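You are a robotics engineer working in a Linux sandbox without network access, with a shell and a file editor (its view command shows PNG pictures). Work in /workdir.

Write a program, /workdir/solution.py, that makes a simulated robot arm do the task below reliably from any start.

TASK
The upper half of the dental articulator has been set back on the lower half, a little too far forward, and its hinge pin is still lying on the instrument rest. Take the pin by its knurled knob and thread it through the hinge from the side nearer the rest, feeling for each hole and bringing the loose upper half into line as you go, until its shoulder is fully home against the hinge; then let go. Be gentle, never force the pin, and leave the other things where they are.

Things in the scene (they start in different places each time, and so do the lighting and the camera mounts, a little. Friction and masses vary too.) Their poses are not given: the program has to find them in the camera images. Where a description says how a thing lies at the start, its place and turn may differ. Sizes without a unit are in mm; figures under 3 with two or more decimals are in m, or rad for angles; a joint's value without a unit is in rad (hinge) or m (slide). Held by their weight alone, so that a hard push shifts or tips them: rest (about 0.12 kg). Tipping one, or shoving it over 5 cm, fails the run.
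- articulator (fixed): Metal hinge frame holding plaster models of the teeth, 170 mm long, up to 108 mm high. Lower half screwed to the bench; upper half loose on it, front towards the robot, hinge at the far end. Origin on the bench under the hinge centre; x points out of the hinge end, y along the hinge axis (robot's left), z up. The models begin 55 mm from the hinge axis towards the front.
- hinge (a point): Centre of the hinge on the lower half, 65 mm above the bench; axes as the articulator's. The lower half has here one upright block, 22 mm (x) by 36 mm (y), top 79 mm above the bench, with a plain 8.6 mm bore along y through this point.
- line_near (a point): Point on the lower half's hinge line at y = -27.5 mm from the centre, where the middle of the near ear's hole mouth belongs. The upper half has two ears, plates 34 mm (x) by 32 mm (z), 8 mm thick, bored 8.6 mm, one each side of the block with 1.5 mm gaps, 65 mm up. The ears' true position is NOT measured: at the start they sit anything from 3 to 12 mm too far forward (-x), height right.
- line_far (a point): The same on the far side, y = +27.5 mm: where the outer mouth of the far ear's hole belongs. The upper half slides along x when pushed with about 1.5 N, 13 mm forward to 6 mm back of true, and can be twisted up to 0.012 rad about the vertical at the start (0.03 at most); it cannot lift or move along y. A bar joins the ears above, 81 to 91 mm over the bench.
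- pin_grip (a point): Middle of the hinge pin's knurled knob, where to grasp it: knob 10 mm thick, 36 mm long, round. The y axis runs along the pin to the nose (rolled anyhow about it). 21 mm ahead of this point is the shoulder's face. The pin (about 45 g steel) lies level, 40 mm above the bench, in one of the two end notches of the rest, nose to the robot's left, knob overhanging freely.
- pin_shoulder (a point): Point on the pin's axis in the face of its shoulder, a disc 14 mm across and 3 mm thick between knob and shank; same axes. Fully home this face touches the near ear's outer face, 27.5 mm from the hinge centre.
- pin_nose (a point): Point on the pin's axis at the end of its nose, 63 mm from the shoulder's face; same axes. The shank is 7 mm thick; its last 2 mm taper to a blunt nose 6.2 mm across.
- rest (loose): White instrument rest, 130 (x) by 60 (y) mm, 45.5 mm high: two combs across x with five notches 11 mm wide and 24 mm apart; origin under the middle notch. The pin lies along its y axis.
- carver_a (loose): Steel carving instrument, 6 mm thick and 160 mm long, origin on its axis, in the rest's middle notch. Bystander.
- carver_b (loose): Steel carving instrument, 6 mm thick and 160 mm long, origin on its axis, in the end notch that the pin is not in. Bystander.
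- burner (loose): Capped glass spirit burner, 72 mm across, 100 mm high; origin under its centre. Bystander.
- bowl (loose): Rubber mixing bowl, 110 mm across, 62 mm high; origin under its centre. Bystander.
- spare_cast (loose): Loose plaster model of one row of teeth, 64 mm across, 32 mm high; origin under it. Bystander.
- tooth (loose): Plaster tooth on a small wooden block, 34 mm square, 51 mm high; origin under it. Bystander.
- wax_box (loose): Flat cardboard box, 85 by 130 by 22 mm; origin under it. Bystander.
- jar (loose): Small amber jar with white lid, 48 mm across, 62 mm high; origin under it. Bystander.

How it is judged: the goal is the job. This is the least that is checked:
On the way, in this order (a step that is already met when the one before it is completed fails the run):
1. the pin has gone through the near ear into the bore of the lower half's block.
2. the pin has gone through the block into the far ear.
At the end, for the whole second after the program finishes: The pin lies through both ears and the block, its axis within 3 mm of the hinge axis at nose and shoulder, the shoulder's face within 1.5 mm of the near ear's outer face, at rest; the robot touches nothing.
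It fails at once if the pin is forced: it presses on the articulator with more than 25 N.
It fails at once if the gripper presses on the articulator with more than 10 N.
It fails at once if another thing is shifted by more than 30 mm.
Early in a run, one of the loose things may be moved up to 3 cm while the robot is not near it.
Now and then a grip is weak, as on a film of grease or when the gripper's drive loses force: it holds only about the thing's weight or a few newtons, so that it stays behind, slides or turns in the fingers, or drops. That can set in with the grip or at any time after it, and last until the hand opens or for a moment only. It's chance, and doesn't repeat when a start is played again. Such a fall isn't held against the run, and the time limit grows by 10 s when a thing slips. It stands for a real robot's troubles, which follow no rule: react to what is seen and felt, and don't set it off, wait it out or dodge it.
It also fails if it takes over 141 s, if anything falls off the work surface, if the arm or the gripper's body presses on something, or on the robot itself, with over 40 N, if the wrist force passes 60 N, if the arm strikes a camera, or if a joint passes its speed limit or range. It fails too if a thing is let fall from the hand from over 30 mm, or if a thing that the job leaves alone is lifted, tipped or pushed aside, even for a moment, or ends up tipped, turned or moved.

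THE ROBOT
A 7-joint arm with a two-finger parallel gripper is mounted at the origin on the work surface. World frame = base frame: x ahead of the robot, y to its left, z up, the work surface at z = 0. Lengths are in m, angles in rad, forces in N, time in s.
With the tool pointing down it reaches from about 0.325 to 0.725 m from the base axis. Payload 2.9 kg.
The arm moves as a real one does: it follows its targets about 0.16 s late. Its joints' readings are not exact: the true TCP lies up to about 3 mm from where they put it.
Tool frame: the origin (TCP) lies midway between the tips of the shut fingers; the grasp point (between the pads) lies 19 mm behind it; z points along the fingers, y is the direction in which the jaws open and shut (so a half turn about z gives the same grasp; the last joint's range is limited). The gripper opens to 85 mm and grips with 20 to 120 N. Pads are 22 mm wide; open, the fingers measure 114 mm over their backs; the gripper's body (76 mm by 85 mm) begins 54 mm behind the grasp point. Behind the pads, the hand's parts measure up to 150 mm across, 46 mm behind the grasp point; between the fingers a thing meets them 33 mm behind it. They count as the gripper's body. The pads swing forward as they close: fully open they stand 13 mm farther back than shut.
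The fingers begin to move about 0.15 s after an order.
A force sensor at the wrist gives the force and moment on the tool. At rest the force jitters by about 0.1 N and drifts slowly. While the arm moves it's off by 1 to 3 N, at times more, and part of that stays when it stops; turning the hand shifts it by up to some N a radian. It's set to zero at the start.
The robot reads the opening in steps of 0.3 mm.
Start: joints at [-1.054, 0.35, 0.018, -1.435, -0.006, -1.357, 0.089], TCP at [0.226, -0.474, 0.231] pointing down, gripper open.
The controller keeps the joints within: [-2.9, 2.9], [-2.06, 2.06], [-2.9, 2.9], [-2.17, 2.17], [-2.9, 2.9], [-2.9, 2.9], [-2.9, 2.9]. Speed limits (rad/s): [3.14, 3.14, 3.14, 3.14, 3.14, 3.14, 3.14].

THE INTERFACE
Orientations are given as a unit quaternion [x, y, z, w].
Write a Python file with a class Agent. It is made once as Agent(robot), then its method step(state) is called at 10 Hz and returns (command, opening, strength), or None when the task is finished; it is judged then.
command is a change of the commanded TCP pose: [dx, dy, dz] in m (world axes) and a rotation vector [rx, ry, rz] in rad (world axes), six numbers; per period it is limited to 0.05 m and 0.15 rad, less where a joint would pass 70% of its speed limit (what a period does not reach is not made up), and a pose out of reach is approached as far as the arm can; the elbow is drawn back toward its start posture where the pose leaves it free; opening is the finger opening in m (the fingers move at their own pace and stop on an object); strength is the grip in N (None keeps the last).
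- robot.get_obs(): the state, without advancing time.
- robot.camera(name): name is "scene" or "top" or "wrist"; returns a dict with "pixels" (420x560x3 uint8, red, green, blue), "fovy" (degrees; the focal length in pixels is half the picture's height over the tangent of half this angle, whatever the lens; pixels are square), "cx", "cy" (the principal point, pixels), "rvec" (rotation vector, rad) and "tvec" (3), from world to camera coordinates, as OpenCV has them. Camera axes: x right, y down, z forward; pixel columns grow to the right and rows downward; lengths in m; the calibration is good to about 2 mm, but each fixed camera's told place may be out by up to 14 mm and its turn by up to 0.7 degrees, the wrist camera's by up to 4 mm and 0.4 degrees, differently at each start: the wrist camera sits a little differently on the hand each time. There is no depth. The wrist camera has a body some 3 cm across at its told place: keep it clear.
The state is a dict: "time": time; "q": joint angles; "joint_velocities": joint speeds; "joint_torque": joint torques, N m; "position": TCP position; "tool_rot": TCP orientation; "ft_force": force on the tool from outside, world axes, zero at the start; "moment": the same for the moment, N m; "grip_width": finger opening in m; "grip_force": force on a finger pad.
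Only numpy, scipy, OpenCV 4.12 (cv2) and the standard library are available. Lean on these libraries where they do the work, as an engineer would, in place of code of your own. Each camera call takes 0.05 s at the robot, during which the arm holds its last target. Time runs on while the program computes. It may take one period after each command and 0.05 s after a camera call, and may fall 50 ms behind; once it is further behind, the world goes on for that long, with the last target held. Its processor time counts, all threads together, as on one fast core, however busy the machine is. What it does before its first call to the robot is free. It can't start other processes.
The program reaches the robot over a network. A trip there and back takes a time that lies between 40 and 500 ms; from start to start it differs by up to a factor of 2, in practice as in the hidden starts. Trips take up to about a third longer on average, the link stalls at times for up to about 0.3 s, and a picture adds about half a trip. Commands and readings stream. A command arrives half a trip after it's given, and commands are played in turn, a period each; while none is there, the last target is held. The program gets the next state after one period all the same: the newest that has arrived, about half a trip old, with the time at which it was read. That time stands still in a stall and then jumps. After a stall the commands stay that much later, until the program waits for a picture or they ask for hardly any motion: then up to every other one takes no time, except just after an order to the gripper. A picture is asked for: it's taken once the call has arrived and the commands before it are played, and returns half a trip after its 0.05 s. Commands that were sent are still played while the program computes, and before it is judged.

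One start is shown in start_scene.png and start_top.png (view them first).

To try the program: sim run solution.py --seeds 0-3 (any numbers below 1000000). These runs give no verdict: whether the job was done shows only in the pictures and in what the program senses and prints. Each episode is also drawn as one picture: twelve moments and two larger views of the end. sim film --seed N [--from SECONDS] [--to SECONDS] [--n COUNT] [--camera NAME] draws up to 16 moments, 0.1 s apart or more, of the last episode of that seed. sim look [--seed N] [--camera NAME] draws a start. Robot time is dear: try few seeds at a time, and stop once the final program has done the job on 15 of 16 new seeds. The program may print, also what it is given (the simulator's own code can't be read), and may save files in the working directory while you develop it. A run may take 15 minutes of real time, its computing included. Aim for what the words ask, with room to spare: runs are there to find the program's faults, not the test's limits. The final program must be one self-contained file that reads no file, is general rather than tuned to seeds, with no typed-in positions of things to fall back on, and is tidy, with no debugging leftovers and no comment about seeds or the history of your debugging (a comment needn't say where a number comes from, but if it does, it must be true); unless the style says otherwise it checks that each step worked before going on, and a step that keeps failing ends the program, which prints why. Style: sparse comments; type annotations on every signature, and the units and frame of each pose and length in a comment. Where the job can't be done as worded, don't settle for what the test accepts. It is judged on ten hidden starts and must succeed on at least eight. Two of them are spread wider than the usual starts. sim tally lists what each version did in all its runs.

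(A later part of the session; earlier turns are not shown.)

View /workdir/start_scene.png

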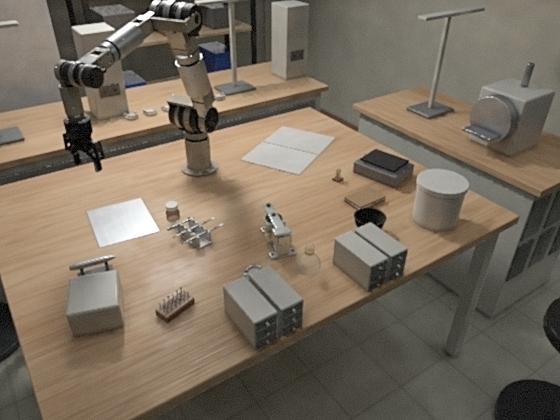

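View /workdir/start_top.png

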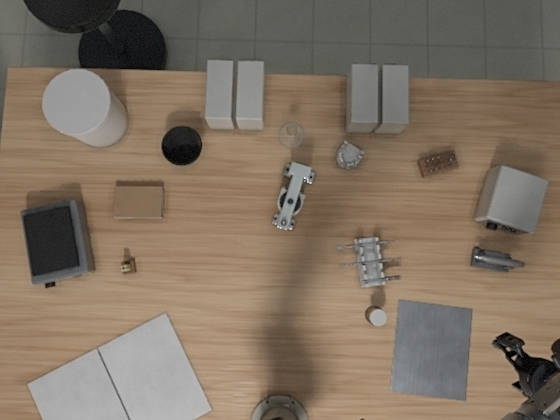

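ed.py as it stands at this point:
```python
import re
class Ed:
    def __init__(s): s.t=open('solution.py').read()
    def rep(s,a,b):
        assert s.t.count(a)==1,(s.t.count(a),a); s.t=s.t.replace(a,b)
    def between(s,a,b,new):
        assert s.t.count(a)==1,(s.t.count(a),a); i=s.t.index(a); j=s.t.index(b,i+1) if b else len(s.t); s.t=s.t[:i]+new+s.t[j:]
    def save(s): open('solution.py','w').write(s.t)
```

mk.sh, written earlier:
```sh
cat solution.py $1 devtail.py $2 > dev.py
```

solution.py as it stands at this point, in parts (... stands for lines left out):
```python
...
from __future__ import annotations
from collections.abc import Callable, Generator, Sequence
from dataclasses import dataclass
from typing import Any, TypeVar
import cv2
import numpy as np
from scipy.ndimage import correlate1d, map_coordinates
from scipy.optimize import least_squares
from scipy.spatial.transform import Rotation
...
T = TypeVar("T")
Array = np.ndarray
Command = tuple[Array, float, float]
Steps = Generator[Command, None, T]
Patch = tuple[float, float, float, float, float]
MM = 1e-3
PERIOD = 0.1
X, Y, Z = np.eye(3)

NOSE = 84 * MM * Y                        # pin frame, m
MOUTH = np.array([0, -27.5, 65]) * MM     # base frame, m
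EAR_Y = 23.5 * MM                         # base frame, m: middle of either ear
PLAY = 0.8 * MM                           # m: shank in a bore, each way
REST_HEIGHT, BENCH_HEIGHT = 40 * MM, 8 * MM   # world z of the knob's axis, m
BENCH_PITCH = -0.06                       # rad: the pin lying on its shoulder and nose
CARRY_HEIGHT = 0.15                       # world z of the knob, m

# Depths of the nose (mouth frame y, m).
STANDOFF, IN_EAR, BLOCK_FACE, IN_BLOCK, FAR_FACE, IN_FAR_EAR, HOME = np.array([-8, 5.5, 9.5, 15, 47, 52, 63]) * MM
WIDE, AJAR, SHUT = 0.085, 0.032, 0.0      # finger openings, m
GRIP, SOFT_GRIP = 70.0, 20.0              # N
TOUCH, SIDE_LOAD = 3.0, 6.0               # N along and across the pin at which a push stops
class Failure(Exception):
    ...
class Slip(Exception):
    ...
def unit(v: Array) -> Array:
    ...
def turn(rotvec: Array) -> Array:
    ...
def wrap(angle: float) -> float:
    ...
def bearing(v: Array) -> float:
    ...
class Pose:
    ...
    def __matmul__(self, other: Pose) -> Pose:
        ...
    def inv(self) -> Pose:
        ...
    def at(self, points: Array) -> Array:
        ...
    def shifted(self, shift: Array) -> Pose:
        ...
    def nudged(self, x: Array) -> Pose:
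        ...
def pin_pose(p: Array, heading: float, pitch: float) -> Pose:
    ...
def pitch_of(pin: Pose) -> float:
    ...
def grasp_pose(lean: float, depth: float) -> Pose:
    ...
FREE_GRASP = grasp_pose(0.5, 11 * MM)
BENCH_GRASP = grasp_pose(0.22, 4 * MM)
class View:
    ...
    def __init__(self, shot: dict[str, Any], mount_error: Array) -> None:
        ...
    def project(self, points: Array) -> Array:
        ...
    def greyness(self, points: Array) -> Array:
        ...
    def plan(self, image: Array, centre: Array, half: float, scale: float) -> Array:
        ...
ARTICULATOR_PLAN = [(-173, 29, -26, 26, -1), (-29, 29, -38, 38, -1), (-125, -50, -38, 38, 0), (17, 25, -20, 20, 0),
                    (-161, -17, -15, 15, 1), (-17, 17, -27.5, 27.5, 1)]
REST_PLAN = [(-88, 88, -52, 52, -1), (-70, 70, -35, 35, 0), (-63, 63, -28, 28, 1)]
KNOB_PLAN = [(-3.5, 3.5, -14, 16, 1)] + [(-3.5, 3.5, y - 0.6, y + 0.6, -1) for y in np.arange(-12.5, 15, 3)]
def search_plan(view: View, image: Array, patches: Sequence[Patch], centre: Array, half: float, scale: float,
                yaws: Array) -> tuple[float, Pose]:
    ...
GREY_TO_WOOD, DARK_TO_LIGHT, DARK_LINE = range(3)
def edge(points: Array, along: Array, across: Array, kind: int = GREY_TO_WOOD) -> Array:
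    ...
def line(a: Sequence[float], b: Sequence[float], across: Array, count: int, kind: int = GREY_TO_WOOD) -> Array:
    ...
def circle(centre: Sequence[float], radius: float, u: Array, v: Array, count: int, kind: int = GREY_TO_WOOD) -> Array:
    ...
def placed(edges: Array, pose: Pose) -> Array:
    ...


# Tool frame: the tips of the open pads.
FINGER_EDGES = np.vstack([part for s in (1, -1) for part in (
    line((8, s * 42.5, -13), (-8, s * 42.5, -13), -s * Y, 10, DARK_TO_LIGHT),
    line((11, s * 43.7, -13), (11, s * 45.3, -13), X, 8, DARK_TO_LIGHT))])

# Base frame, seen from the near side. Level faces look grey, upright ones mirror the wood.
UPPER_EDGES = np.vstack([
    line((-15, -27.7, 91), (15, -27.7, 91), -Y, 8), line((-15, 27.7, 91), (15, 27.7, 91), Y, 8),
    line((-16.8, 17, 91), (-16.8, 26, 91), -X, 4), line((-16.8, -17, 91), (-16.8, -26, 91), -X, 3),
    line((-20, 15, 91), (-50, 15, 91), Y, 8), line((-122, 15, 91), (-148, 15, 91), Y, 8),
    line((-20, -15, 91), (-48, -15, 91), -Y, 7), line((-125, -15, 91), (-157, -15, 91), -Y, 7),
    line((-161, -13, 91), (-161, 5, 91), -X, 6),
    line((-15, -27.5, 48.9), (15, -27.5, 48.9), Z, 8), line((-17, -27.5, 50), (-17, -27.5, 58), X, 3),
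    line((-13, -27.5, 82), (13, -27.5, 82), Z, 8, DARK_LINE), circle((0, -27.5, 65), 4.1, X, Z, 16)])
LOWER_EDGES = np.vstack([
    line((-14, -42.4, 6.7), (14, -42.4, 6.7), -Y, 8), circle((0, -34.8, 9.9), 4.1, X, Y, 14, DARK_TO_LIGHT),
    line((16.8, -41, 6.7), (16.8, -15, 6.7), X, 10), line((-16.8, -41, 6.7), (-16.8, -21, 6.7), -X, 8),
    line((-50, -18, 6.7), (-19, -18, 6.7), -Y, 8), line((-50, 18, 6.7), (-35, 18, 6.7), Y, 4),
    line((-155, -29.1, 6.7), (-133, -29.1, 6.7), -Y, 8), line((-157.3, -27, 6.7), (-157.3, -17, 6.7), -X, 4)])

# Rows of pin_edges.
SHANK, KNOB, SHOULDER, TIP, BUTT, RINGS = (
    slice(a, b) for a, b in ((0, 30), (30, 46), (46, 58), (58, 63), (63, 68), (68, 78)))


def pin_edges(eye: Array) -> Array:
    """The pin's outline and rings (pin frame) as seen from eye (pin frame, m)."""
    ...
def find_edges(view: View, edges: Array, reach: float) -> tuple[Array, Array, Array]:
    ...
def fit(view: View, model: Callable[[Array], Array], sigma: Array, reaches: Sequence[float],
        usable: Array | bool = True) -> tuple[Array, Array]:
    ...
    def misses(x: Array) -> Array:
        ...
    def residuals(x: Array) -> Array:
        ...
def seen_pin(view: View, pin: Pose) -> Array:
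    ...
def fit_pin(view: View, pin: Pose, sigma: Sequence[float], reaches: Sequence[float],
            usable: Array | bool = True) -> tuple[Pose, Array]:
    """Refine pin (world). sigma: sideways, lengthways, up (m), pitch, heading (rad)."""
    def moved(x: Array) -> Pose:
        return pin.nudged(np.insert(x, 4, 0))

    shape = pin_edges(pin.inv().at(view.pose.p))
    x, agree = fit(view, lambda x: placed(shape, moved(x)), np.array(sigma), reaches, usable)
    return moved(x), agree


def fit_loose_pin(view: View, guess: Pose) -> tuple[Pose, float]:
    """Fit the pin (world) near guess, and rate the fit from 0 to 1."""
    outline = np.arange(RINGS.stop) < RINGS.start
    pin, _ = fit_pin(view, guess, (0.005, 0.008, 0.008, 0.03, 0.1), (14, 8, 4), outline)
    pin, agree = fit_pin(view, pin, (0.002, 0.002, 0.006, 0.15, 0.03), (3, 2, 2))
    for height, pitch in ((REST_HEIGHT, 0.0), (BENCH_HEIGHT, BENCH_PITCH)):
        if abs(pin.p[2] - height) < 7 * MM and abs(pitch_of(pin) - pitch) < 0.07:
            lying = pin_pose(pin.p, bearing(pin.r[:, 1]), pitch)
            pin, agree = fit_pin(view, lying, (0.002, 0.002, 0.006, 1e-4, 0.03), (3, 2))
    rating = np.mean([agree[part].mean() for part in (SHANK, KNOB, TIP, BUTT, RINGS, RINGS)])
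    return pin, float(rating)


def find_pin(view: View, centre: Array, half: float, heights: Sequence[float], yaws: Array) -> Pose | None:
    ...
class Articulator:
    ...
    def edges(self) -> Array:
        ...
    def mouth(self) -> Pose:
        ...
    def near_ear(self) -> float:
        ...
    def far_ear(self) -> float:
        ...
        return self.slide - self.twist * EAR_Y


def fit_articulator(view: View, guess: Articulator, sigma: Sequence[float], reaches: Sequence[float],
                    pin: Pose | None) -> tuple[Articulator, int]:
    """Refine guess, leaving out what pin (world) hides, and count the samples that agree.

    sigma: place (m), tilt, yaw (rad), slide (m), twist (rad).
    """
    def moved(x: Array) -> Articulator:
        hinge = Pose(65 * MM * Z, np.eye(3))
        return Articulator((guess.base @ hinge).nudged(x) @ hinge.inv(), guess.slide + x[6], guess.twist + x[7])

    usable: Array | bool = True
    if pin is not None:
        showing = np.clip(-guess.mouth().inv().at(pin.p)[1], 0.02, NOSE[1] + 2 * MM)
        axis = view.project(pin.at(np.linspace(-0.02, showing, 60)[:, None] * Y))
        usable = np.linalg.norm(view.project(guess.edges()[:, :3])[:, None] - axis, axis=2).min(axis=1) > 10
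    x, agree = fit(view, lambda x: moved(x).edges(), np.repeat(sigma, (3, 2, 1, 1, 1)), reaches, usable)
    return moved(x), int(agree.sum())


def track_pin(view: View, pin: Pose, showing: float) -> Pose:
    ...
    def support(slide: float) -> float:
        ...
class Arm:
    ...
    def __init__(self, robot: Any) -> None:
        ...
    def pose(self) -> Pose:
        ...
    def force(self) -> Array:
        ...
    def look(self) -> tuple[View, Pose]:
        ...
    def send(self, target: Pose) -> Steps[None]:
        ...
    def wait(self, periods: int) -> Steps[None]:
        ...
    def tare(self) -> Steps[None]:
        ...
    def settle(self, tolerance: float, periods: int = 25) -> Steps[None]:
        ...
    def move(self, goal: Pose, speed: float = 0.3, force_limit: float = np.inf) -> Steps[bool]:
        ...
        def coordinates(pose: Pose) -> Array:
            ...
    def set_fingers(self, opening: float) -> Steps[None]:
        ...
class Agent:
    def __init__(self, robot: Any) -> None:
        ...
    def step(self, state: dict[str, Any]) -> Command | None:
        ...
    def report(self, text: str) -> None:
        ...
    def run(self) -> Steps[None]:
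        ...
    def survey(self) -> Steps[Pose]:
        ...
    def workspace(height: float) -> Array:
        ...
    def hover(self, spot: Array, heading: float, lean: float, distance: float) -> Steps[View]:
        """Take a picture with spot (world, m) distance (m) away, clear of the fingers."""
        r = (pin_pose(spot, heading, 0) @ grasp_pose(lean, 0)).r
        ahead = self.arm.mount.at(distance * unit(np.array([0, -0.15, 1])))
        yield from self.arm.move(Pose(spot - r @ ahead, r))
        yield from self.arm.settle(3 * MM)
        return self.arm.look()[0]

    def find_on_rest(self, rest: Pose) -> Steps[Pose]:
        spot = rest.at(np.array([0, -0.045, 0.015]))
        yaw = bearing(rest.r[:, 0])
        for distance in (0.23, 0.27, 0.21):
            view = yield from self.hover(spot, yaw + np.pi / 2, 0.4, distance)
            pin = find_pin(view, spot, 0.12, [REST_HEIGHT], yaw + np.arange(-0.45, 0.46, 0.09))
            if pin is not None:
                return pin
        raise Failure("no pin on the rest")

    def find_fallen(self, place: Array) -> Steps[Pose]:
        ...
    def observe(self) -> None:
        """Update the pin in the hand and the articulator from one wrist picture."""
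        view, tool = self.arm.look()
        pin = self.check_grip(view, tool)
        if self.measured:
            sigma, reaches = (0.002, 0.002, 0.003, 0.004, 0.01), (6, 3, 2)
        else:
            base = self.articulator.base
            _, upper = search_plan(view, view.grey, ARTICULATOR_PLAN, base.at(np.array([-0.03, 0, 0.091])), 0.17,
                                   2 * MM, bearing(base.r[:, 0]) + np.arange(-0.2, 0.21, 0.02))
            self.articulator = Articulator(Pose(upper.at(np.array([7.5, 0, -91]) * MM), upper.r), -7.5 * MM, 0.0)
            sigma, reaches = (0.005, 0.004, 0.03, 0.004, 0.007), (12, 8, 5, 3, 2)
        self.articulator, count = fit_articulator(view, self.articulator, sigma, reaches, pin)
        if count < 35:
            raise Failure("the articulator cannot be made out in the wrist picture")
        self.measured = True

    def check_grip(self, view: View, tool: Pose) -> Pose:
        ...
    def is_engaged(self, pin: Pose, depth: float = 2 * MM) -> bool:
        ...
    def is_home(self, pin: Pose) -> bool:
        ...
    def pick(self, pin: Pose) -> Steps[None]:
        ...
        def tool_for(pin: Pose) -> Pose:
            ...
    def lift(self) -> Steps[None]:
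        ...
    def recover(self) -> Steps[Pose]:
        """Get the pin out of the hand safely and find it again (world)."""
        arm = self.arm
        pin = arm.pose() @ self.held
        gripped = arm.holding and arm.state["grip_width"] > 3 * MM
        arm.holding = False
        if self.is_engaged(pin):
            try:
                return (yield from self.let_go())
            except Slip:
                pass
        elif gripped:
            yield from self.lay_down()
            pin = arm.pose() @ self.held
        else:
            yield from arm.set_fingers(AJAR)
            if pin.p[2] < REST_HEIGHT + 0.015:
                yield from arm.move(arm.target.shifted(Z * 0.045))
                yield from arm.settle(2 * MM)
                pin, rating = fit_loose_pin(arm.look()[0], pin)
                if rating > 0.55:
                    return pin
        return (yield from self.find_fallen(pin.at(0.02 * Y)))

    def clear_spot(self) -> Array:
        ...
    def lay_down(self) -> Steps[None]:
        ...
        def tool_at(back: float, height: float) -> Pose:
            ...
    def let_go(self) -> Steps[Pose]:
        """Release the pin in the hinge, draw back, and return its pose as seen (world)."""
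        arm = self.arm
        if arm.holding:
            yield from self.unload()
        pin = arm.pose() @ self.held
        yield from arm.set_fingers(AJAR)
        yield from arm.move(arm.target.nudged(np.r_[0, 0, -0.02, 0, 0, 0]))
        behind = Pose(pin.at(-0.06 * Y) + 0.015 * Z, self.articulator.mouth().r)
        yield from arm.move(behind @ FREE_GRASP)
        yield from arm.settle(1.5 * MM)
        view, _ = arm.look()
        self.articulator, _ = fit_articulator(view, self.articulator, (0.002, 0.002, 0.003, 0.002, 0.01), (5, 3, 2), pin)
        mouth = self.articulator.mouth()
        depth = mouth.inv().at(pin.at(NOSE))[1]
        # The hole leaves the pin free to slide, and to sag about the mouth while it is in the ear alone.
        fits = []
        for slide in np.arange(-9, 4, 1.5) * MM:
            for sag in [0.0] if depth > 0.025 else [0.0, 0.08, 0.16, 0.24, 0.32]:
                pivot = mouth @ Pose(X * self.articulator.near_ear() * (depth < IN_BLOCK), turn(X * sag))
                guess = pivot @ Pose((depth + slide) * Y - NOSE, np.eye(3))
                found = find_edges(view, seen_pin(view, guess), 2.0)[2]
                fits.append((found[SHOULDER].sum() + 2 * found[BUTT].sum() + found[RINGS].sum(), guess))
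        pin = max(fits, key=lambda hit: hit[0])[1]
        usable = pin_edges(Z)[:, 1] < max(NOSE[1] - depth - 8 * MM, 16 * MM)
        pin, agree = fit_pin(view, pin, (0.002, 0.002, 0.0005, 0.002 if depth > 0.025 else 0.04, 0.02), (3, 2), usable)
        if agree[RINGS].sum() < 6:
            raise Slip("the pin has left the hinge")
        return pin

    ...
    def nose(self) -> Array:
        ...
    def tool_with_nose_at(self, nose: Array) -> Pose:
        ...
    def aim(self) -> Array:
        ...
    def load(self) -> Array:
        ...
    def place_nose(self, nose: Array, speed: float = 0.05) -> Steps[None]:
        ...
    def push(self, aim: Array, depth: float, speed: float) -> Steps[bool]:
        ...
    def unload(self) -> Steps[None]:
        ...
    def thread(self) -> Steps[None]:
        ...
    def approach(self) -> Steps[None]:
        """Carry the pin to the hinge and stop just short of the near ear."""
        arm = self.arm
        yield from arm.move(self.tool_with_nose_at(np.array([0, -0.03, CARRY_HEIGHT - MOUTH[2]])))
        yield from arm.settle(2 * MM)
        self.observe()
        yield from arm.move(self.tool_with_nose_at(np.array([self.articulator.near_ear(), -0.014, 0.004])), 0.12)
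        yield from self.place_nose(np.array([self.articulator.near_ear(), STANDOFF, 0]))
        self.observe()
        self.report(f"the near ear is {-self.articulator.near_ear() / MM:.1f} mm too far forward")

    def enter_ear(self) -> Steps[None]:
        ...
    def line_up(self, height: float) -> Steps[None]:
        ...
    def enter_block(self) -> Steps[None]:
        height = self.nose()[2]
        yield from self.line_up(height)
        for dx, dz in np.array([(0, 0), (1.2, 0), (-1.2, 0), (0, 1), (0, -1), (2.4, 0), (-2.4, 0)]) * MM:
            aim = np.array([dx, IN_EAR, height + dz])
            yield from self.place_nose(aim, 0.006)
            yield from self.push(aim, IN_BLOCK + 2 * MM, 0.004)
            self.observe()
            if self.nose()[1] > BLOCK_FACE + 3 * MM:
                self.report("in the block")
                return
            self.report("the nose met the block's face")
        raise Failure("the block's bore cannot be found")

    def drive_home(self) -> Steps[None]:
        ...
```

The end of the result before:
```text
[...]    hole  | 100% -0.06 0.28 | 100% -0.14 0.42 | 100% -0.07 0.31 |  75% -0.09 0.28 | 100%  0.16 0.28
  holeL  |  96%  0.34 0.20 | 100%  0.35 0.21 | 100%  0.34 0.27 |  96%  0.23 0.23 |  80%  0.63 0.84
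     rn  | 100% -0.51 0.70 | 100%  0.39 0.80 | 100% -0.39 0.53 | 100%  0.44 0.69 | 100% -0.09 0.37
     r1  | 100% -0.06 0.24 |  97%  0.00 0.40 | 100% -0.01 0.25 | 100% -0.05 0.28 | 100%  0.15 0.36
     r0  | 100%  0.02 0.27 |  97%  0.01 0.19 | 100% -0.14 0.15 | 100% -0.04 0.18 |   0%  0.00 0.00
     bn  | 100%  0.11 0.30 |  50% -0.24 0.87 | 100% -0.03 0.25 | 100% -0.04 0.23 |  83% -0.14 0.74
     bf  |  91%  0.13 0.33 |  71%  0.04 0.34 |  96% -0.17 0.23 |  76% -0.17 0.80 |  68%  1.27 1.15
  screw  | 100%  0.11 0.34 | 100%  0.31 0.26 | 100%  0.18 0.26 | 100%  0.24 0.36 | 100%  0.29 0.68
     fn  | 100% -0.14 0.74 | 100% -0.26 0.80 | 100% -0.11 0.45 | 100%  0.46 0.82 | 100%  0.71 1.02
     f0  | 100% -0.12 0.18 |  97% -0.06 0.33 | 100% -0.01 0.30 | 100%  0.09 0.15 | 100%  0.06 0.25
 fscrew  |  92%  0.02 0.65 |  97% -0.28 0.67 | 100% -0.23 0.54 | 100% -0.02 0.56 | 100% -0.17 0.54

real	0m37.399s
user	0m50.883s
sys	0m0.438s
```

```bash
cd /workdir; cat > p2.py <<'E'
from ed import Ed
e=Ed()
e.between("# Base frame, seen from the near side.","# Rows of pin_edges",'''# Base frame, seen from the near side. Level faces look grey, upright ones mirror the wood;
# the figures are where the bevelled edges appear in the picture.
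UPPER_EDGES = np.vstack([
    line((-14, -27.1, 90.2), (14, -27.1, 90.2), -Y, 4), line((-15, 26.8, 90.2), (15, 26.8, 90.2), Y, 8),
    line((-16.6, 17, 90.2), (-16.6, 26, 90.2), -X, 4), line((-16.6, -17, 90.2), (-16.6, -26, 90.2), -X, 3),
    line((-20, 14.5, 90.2), (-48, 14.5, 90.2), Y, 6), line((-157.8, -13, 90.2), (-157.8, 5, 90.2), -X, 6),
    line((-20, -14.5, 90.2), (-48, -14.5, 90.2), -Y, 5), line((-125, -14.5, 90.2), (-155, -14.5, 90.2), -Y, 5),
    line((-15, -27.5, 49.1), (15, -27.5, 49.1), Z, 8), line((-16.8, -27.5, 50), (-16.8, -27.5, 58), X, 3),
    line((-13, -27.5, 81.6), (13, -27.5, 81.6), Z, 8, DARK_LINE),
    circle((0, -27.5, 65), 4.05, X, Z, 12), circle((0, -27.5, 65), 4.5, X, Z, 12, DARK_TO_LIGHT)])
LOWER_EDGES = np.vstack([
    line((-16, -41.7, 7), (12, -41.7, 7), -Y, 6), circle((-2.5, -34.1, 10.1), 4.45, X, Y, 14, DARK_TO_LIGHT),
    line((14.3, -40, 7), (14.3, -15, 7), X, 10), line((-18.8, -40, 7), (-18.8, -21, 7), -X, 8),
    line((-50, -17.2, 7), (-22, -17.2, 7), -Y, 6), circle((-142.6, -23.6, 10.1), 4.3, X, Y, 10, DARK_TO_LIGHT),
    line((-154, -29.1, 7), (-133, -29.1, 7), -Y, 6), line((-156.6, -27, 7), (-156.6, -17, 7), -X, 8)])

''')
e.between("    def moved(x: Array) -> Pose:\n        return pin.nudged","def fit_loose_pin",'''    def moved(x: Array) -> Pose:
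        return pin.nudged(np.insert(x[:5], 4, 0))

    # How thick the pin looks depends on the light, so that is fitted too.
    shape = pin_edges(pin.inv().at(view.pose.p))
    swell = np.zeros_like(shape)
    swell[:KNOB.stop, :3] = shape[:KNOB.stop, 6:9]
    x, agree = fit(view, lambda x: placed(shape + swell * x[5], moved(x)), np.r_[sigma, 0.5 * MM], reaches, usable)
    return moved(x), agree


''')
e.rep("(0.005, 0.008, 0.008, 0.03, 0.1), (14, 8, 4)","(0.005, 0.008, 0.005, 0.02, 0.1), (14, 8, 4)")
e.rep("sigma: place (m), tilt, yaw (rad), slide (m), twist (rad).","sigma: place, height (m), tilt, yaw (rad), slide (m), twist (rad).")
e.rep("np.repeat(sigma, (3, 2, 1, 1, 1))","np.repeat(sigma, (2, 1, 2, 1, 1, 1))")
e.rep('''        if self.measured:
            sigma, reaches = (0.002, 0.002, 0.003, 0.004, 0.01), (6, 3, 2)
''','''        if self.is_engaged(pin):
            # The ear is now seen almost edge on, which tells little about its height.
            sigma, reaches = (0.001, 3e-5, 3e-4, 0.001, 0.003, 0.004), (5, 3, 2)
        elif self.measured:
            sigma, reaches = (0.002, 0.001, 0.002, 0.002, 0.003, 0.004), (6, 3, 2)
''')
e.rep("(0.005, 0.004, 0.03, 0.004, 0.007), (12, 8, 5, 3, 2)","(0.005, 0.004, 0.004, 0.03, 0.004, 0.007), (12, 8, 5, 3, 2)")
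e.rep("        self.articulator, _ = fit_articulator(view, self.articulator, (0.002, 0.002, 0.003, 0.002, 0.01), (5, 3, 2), pin)\n",
"        sigma = (0.002, 0.001, 0.002, 0.002, 0.002, 0.004)\n        self.articulator, _ = fit_articulator(view, self.articulator, sigma, (5, 3, 2), pin)\n")
e.rep("np.array([0, -0.15, 1])","np.array([0, -0.1, 1])")
e.rep("np.array([0, -0.045, 0.015])","np.array([0, -0.025, 0.015])")
e.rep("(0.23, 0.27, 0.21)","(0.24, 0.28, 0.21)")
e.rep("PLAY = 0.8 * MM                           # m: shank in a bore, each way","PLAY = 1.3 * MM                           # m each way: the shank's room in a hole plus the give of the grip")
e.rep("        height = self.nose()[2]\n","        height = self.aim()[2]\n")
e.rep("np.array([0, -0.03, CARRY_HEIGHT - MOUTH[2]])","np.array([0, -0.025, CARRY_HEIGHT - MOUTH[2]])")
e.save()
E
python3 p2.py; sh mk.sh; sim run dev.py --seeds 5-8
```

```text
seed 5: ran (127.98 s, 1.66 s of it while the program computed)
  peaks (forces smoothed over 0.04 s; joint_speed as a share of its limit): {'wrist_N': 8.6, 'joint_speed': 0.38}
  printed:
    id 23675
      18.9 s  gripped with 68 N
            obs#6 mouth [657.6 146.5  64.8] yaw -0.1402 slide -9.08 tw 0.0080 n=109 nose [-16.8 -32.9  85.1] F [-0.1  0.2 -0.1]
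            obs#7 mouth [657.1 146.3  63.5] yaw -0.1403 slide -8.83 tw 0.0105 n=83 nose [-8.6 -7.6  0.8] F [-0.   0.2 -0.3]
      31.9 s  the near ear is 8.6 mm too far forward
            obs#8 mouth [657.4 145.9  63.8] yaw -0.1404 slide -9.23 tw 0.0136 n=79 nose [-7.9  0.6 -1. ] F [ 0.  -5.6  0. ]
      38.9 s  the nose met the ear's face
            obs#9 mouth [657.5 146.   63.8] yaw -0.1406 slide -9.41 tw 0.0147 n=82 nose [-8.7 -8.1 -0.4] F [-0.  -0.1  0.3]
            obs#10 mouth [657.5 145.8  64.1] yaw -0.1404 slide -9.19 tw 0.0125 n=76 nose [-8.7  0.8  0.5] F [ 0.3 -7.9 -0.1]
      49.7 s  the nose met the ear's face
            obs#11 mouth [657.3 146.1  63.6] yaw -0.1409 slide -9.20 tw 0.0116 n=86 nose [-8.9 -8.2  1.8] F [-0.1  0.1  0.1]
            obs#12 mouth [657.3 146.   63.8] yaw -0.1413 slide -9.15 tw 0.0134 n=71 nose [-8.6  0.7 -2.2] F [-0.5 -8.2 -0.1]
      60.4 s  the nose met the ear's face
            obs#13 mouth [657.3 146.1  63.5] yaw -0.1411 slide -9.10 tw 0.0139 n=87 nose [-8.7 -8.  -1.3] F [-0.1 -0.1  0.1]
            obs#14 mouth [657.4 145.7  64.2] yaw -0.1416 slide -9.22 tw 0.0131 n=82 nose [-8.5  0.9  1.5] F [-0.8 -8.  -0.3]
      70.9 s  the nose met the ear's face
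            obs#15 mouth [657.5 145.9  63.9] yaw -0.1418 slide -9.25 tw 0.0131 n=84 nose [-8.5 -8.1  3.1] F [-0.2  0.1 -0.2]
            obs#16 mouth [657.2 146.   63.8] yaw -0.1413 slide -8.97 tw 0.0145 n=76 nose [-8.2  0.7 -3.3] F [-0.5 -8.   0.5]
      81.5 s  the nose met the ear's face
            obs#17 mouth [657.6 145.9  63.9] yaw -0.1410 slide -9.41 tw 0.0164 n=88 nose [-9.2 -7.9 -3.1] F [-0.1 -0.   0.4]
            obs#18 mouth [657.5 145.9  63.7] yaw -0.1403 slide -9.51 tw 0.0170 n=78 nose [-7.2  0.8 -0.7] F [-0.5 -7.9 -0.3]
      92.3 s  the nose met the ear's face
            obs#19 mouth [657.6 145.8  64. ] yaw -0.1402 slide -9.56 tw 0.0172 n=90 nose [-7.3 -8.3 -0.1] F [-0.2 -0.1 -0. ]
            obs#20 mouth [657.1 146.2  63.3] yaw -0.1405 slide -9.03 tw 0.0159 n=75 nose [-9.4  0.5  0. ] F [-0.5 -7.8 -0. ]
     102.3 s  the nose met the ear's face
            obs#21 mouth [657.7 145.9  63.8] yaw -0.1405 slide -9.74 tw 0.0170 n=87 nose [-11.   -7.6  -0.4] F [-0.1  0.2 -0.1]
            obs#22 mouth [657.5 145.7  64.2] yaw -0.1410 slide -9.38 tw 0.0146 n=83 nose [-8.5  0.9  3.4] F [-0.9 -7.8 -0.2]
     112.9 s  the nose met the ear's face
            obs#23 mouth [657.6 145.8  64.1] yaw -0.1418 slide -9.32 tw 0.0135 n=78 nose [-8.9 -7.9  4.5] F [-0.1 -0.   0.3]
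            obs#24 mouth [657.3 145.9  63.8] yaw -0.1413 slide -9.01 tw 0.0140 n=84 nose [-8.1  0.7 -4.5] F [-0.6 -8.2 -0.3]
     123.4 s  the nose met the ear's face
            obs#25 mouth [657.6 145.8  63.9] yaw -0.1407 slide -9.43 tw 0.0148 n=96 nose [-9.3 -7.7 -4.3] F [-0.1  0.2 -0.2]
     126.3 s  giving up: the near ear's hole cannot be found
    mount [-1.3  2.2  0.9  0.  -0.  -3.7] [  67.9    9.9 -143.2]
seed 6: ran (127.82 s, 1.65 s of it while the program computed)
  peaks (forces smoothed over 0.04 s; joint_speed as a share of its limit): {'wrist_N': 8.01, 'joint_speed': 0.43}
  printed:
    id 23709
      18.2 s  gripped with 68 N
            obs#6 mouth [676.9  94.   64.5] yaw -0.0856 slide -10.51 tw -0.0061 n=123 nose [-18.3 -30.9  85.4] F [ 0.   0.4 -0.5]
            obs#7 mouth [677.1  93.6  63.7] yaw -0.0857 slide -10.90 tw -0.0038 n=90 nose [-11.   -7.5   0.4] F [-0.   0.2 -0.4]
      30.6 s  the near ear is 11.0 mm too far forward
            obs#8 mouth [676.9  93.6  63.8] yaw -0.0865 slide -10.60 tw -0.0065 n=83 nose [-10.2   0.8  -0.9] F [ 0.9 -4.9  0. ]
      36.6 s  the nose met the ear's face
            obs#9 mouth [677.1  93.6  63.6] yaw -0.0860 slide -10.89 tw -0.0040 n=93 nose [-11.2  -8.    0.1] F [-0.2 -0.1  0. ]
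            obs#10 mouth [676.9  93.6  63.8] yaw -0.0853 slide -10.61 tw -0.0066 n=82 nose [-10.6   1.    0.7] F [ 0.7 -7.5 -0.1]
      47.3 s  the nose met the ear's face
            obs#11 mouth [677.2  93.6  63.6] yaw -0.0847 slide -10.98 tw -0.0047 n=89 nose [-10.9  -8.4   1.5] F [ 0.1  0.3 -0.2]
            obs#12 mouth [677.1  93.6  63.6] yaw -0.0851 slide -10.91 tw -0.0028 n=85 nose [-10.9   1.   -1.9] F [ 0.4 -7.8 -0.6]
      58.1 s  the nose met the ear's face
            obs#13 mouth [677.2  93.6  63.5] yaw -0.0843 slide -11.04 tw -0.0009 n=89 nose [-11.1  -8.2  -1.5] F [ 0.2  0.  -0.1]
            obs#14 mouth [677.   93.8  63.6] yaw -0.0848 slide -10.70 tw -0.0050 n=84 nose [-10.6   0.8   2.1] F [ 0.3 -6.2  0.2]
      69.3 s  the nose met the ear's face
            obs#15 mouth [677.2  93.7  63.5] yaw -0.0842 slide -11.01 tw -0.0032 n=90 nose [-11.1  -8.3   2.8] F [-0.2  0.2  0.3]
            obs#16 mouth [677.2  93.6  63.5] yaw -0.0845 slide -10.99 tw -0.0020 n=84 nose [-11.    0.9  -3.5] F [ 0.7 -7.8 -0.8]
      80.1 s  the nose met the ear's face
            obs#17 mouth [677.3  93.8  63.4] yaw -0.0838 slide -11.09 tw 0.0003 n=95 nose [-11.   -8.3  -2.8] F [ 0.4  0.1 -0.1]
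            obs#18 mouth [677.1  93.8  63.6] yaw -0.0835 slide -10.90 tw -0.0032 n=87 nose [-9.4  0.8 -0.9] F [-0.1 -7.5 -0.2]
      90.6 s  the nose met the ear's face
            obs#19 mouth [677.3  93.8  63.4] yaw -0.0831 slide -11.06 tw -0.0028 n=88 nose [-9.8 -8.3  0.1] F [-0.1  0.2  0.3]
            obs#20 mouth [677.   93.9  63.4] yaw -0.0827 slide -10.79 tw -0.0066 n=88 nose [-12.1   0.8  -0.6] F [ 0.5 -7.4 -0.2]
     101.5 s  the nose met the ear's face
            obs#21 mouth [677.4  93.8  63.3] yaw -0.0828 slide -11.17 tw -0.0043 n=98 nose [-12.5  -8.4   0.2] F [ 0.2 -0.2 -0. ]
            obs#22 mouth [677.   93.8  63.5] yaw -0.0837 slide -10.74 tw -0.0071 n=84 nose [-10.8   0.8   3.3] F [ 0.7 -7.4 -0. ]
     112.4 s  the nose met the ear's face
            obs#23 mouth [677.3  93.8  63.4] yaw -0.0831 slide -11.07 tw -0.0054 n=87 nose [-11.3  -8.7   4. ] F [0.1 0.  0.2]
            obs#24 mouth [677.3  93.7  63.4] yaw -0.0836 slide -11.07 tw -0.0027 n=80 nose [-11.1   0.9  -4.8] F [ 0.5 -7.8 -0.5]
     123.1 s  the nose met the ear's face
            obs#25 mouth [677.4  93.8  63.3] yaw -0.0836 slide -11.14 tw -0.0017 n=98 nose [-11.2  -8.8  -4.5] F [0.4 0.2 0. ]
     126.2 s  giving up: the near ear's hole cannot be found
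    mount [-1.5 -1.8  4.4  0.  -0.   2.8] [  67.9   10.  -143.2]
seed 7: ran (122.3 s, 1.66 s of it while the program computed)
  peaks (forces smoothed over 0.04 s; joint_speed as a share of its limit): {'wrist_N': 8.37, 'joint_speed': 0.42}
  printed:
    id 23778
      17.5 s  gripped with 67 N
            obs#6 mouth [670.3  95.   63.5] yaw -0.1733 slide -10.29 tw 0.0017 n=112 nose [-10.5 -28.9  86.4] F [-0.4  0.1  0.1]
            obs#7 mouth [670.2  94.5  63.3] yaw -0.1733 slide -10.24 tw 0.0047 n=87 nose [-10.1  -7.3   0.1] F [-0.5  0.2 -0.2]
      29.6 s  the near ear is 10.1 mm too far forward
            obs#8 mouth [670.2  94.5  63.5] yaw -0.1735 slide -10.26 tw 0.0030 n=81 nose [-9.   0.8 -1.5] F [ 0.  -6.   0.6]
      35.5 s  the nose met the ear's face
            obs#9 mouth [670.2  94.4  63.4] yaw -0.1728 slide -10.26 tw 0.0043 n=93 nose [-10.   -8.3  -0.1] F [ 0.1 -0.2 -0.1]
            obs#10 mouth [670.1  94.5  63.5] yaw -0.1728 slide -10.27 tw 0.0023 n=83 nose [-9.3  0.9  0.8] F [ 0.3 -8.5 -0.4]
      45.6 s  the nose met the ear's face
            obs#11 mouth [670.3  94.5  63.4] yaw -0.1717 slide -10.32 tw 0.0052 n=86 nose [-9.9 -8.3  2. ] F [-0.  -0.  -0.3]
            obs#12 mouth [670.2  94.5  63.3] yaw -0.1716 slide -10.43 tw 0.0050 n=81 nose [-10.1   0.8  -2.6] F [-0.3 -7.7 -0.4]
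      55.9 s  the nose met the ear's face
            obs#13 mouth [670.3  94.4  63.3] yaw -0.1708 slide -10.36 tw 0.0050 n=90 nose [-10.3  -7.9  -1.6] F [ 0.   0.2 -0.4]
            obs#14 mouth [670.2  94.5  63.5] yaw -0.1715 slide -10.36 tw 0.0022 n=85 nose [-9.5  0.8  2.1] F [ 0.3 -8.  -0.1]
      66.1 s  the nose met the ear's face
            obs#15 mouth [670.2  94.5  63.3] yaw -0.1719 slide -10.31 tw 0.0047 n=82 nose [-9.9 -8.3  3.4] F [-0.1 -0.3 -0.1]
            obs#16 mouth [670.2  94.6  63.1] yaw -0.1716 slide -10.48 tw 0.0081 n=79 nose [-10.1   0.7  -3.9] F [-0.  -8.  -0.1]
      76.6 s  the nose met the ear's face
            obs#17 mouth [670.4  94.6  63. ] yaw -0.1713 slide -10.67 tw 0.0099 n=90 nose [-10.4  -7.9  -2.5] F [-0.2 -0.4 -0.2]
            obs#18 mouth [670.1  94.6  63.3] yaw -0.1709 slide -10.30 tw 0.0077 n=84 nose [-8.3  0.8 -1.7] F [-0.3 -7.3  0.7]
      86.5 s  the nose met the ear's face
            obs#19 mouth [670.3  94.6  63.2] yaw -0.1712 slide -10.39 tw 0.0088 n=90 nose [-9.1 -7.8 -0. ] F [ 0.  -0.   0.3]
            obs#20 mouth [670.1  94.6  63.2] yaw -0.1721 slide -10.37 tw 0.0057 n=80 nose [-11.3   0.6  -0.6] F [-0.9 -6.9 -0.1]
      96.8 s  the nose met the ear's face
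            obs#21 mouth [670.3  94.5  63.2] yaw -0.1721 slide -10.52 tw 0.0075 n=92 nose [-11.9  -7.7   0.1] F [ 0.1 -0.2  0.2]
            obs#22 mouth [670.3  94.4  63.5] yaw -0.1722 slide -10.42 tw 0.0046 n=85 nose [-9.8  0.9  3.2] F [ 0.  -7.5 -0.4]
     107.1 s  the nose met the ear's face
            obs#23 mouth [670.4  94.7  63.1] yaw -0.1714 slide -10.55 tw 0.0080 n=87 nose [-10.1  -8.3   5. ] F [ 0.1 -0.1 -0.4]
            obs#24 mouth [670.3  94.6  63.1] yaw -0.1705 slide -10.58 tw 0.0091 n=83 nose [-10.3   0.7  -5.3] F [-0.2 -8.  -0.6]
     117.5 s  the nose met the ear's face
            obs#25 mouth [670.4  94.6  63.1] yaw -0.1689 slide -10.65 tw 0.0100 n=95 nose [-10.2  -8.2  -4.1] F [-0.1  0.2 -0.2]
     120.6 s  giving up: the near ear's hole cannot be found
    mount [ 0.9 -1.4  2.6  0.   0.   2.5] [  67.9    9.9 -143.2]
seed 8: ran (62.59 s, 0.81 s of it while the program computed)
  peaks (forces smoothed over 0.04 s; joint_speed as a share of its limit): {'wrist_N': 6.54, 'joint_speed': 0.34}
  printed:
    id 23574
      15.6 s  gripped with 69 N
            obs#6 mouth [607.2  36.2  64. ] yaw 0.1669 slide -10.64 tw -0.0013 n=109 nose [ -7.3 -28.2  85.8] F [-0.2 -0.  -0.5]
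            obs#7 mouth [606.7  35.9  62.8] yaw 0.1668 slide -10.21 tw 0.0006 n=92 nose [-10.2  -7.6   0.9] F [-0.2 -0.  -0.5]
      27.0 s  the near ear is 10.2 mm too far forward
            obs#8 mouth [606.8  35.8  62.8] yaw 0.1668 slide -10.25 tw -0.0020 n=77 nose [-10.1   5.7  -0.1] F [-0.1 -0.3 -0. ]
      33.5 s  in the near ear
            obs#9 mouth [607.2  35.9  62.8] yaw 0.1670 slide -0.33 tw -0.0036 n=69 nose [ 0.9  5.2 -0.1] F [-1.5 -0.3  1.1]
      37.6 s  ears at -0.4 and -0.2 mm
            obs#10 mouth [606.8  36.   62.9] yaw 0.1673 slide -0.06 tw -0.0077 n=80 nose [ 0.5 16.9 -0.1] F [-0.1 -0.4  0.5]
      43.3 s  in the block
      53.5 s  stopped with the nose 62.6 mm in
      61.0 s  gap at the shoulder -1.9 mm
      61.0 s  done: the pin is home
    mount [ 0.9 -2.1  2.2  0.   0.  -4.1] [  67.9    9.9 -143.2]
seed 5 drawn, picture: /workdir/pics/film_12_5.png
seed 6 drawn, picture: /workdir/pics/film_12_6.png
seed 7 drawn, picture: /workdir/pics/film_12_7.png
seed 8 drawn, picture: /workdir/pics/film_12_8.png
4 run
```

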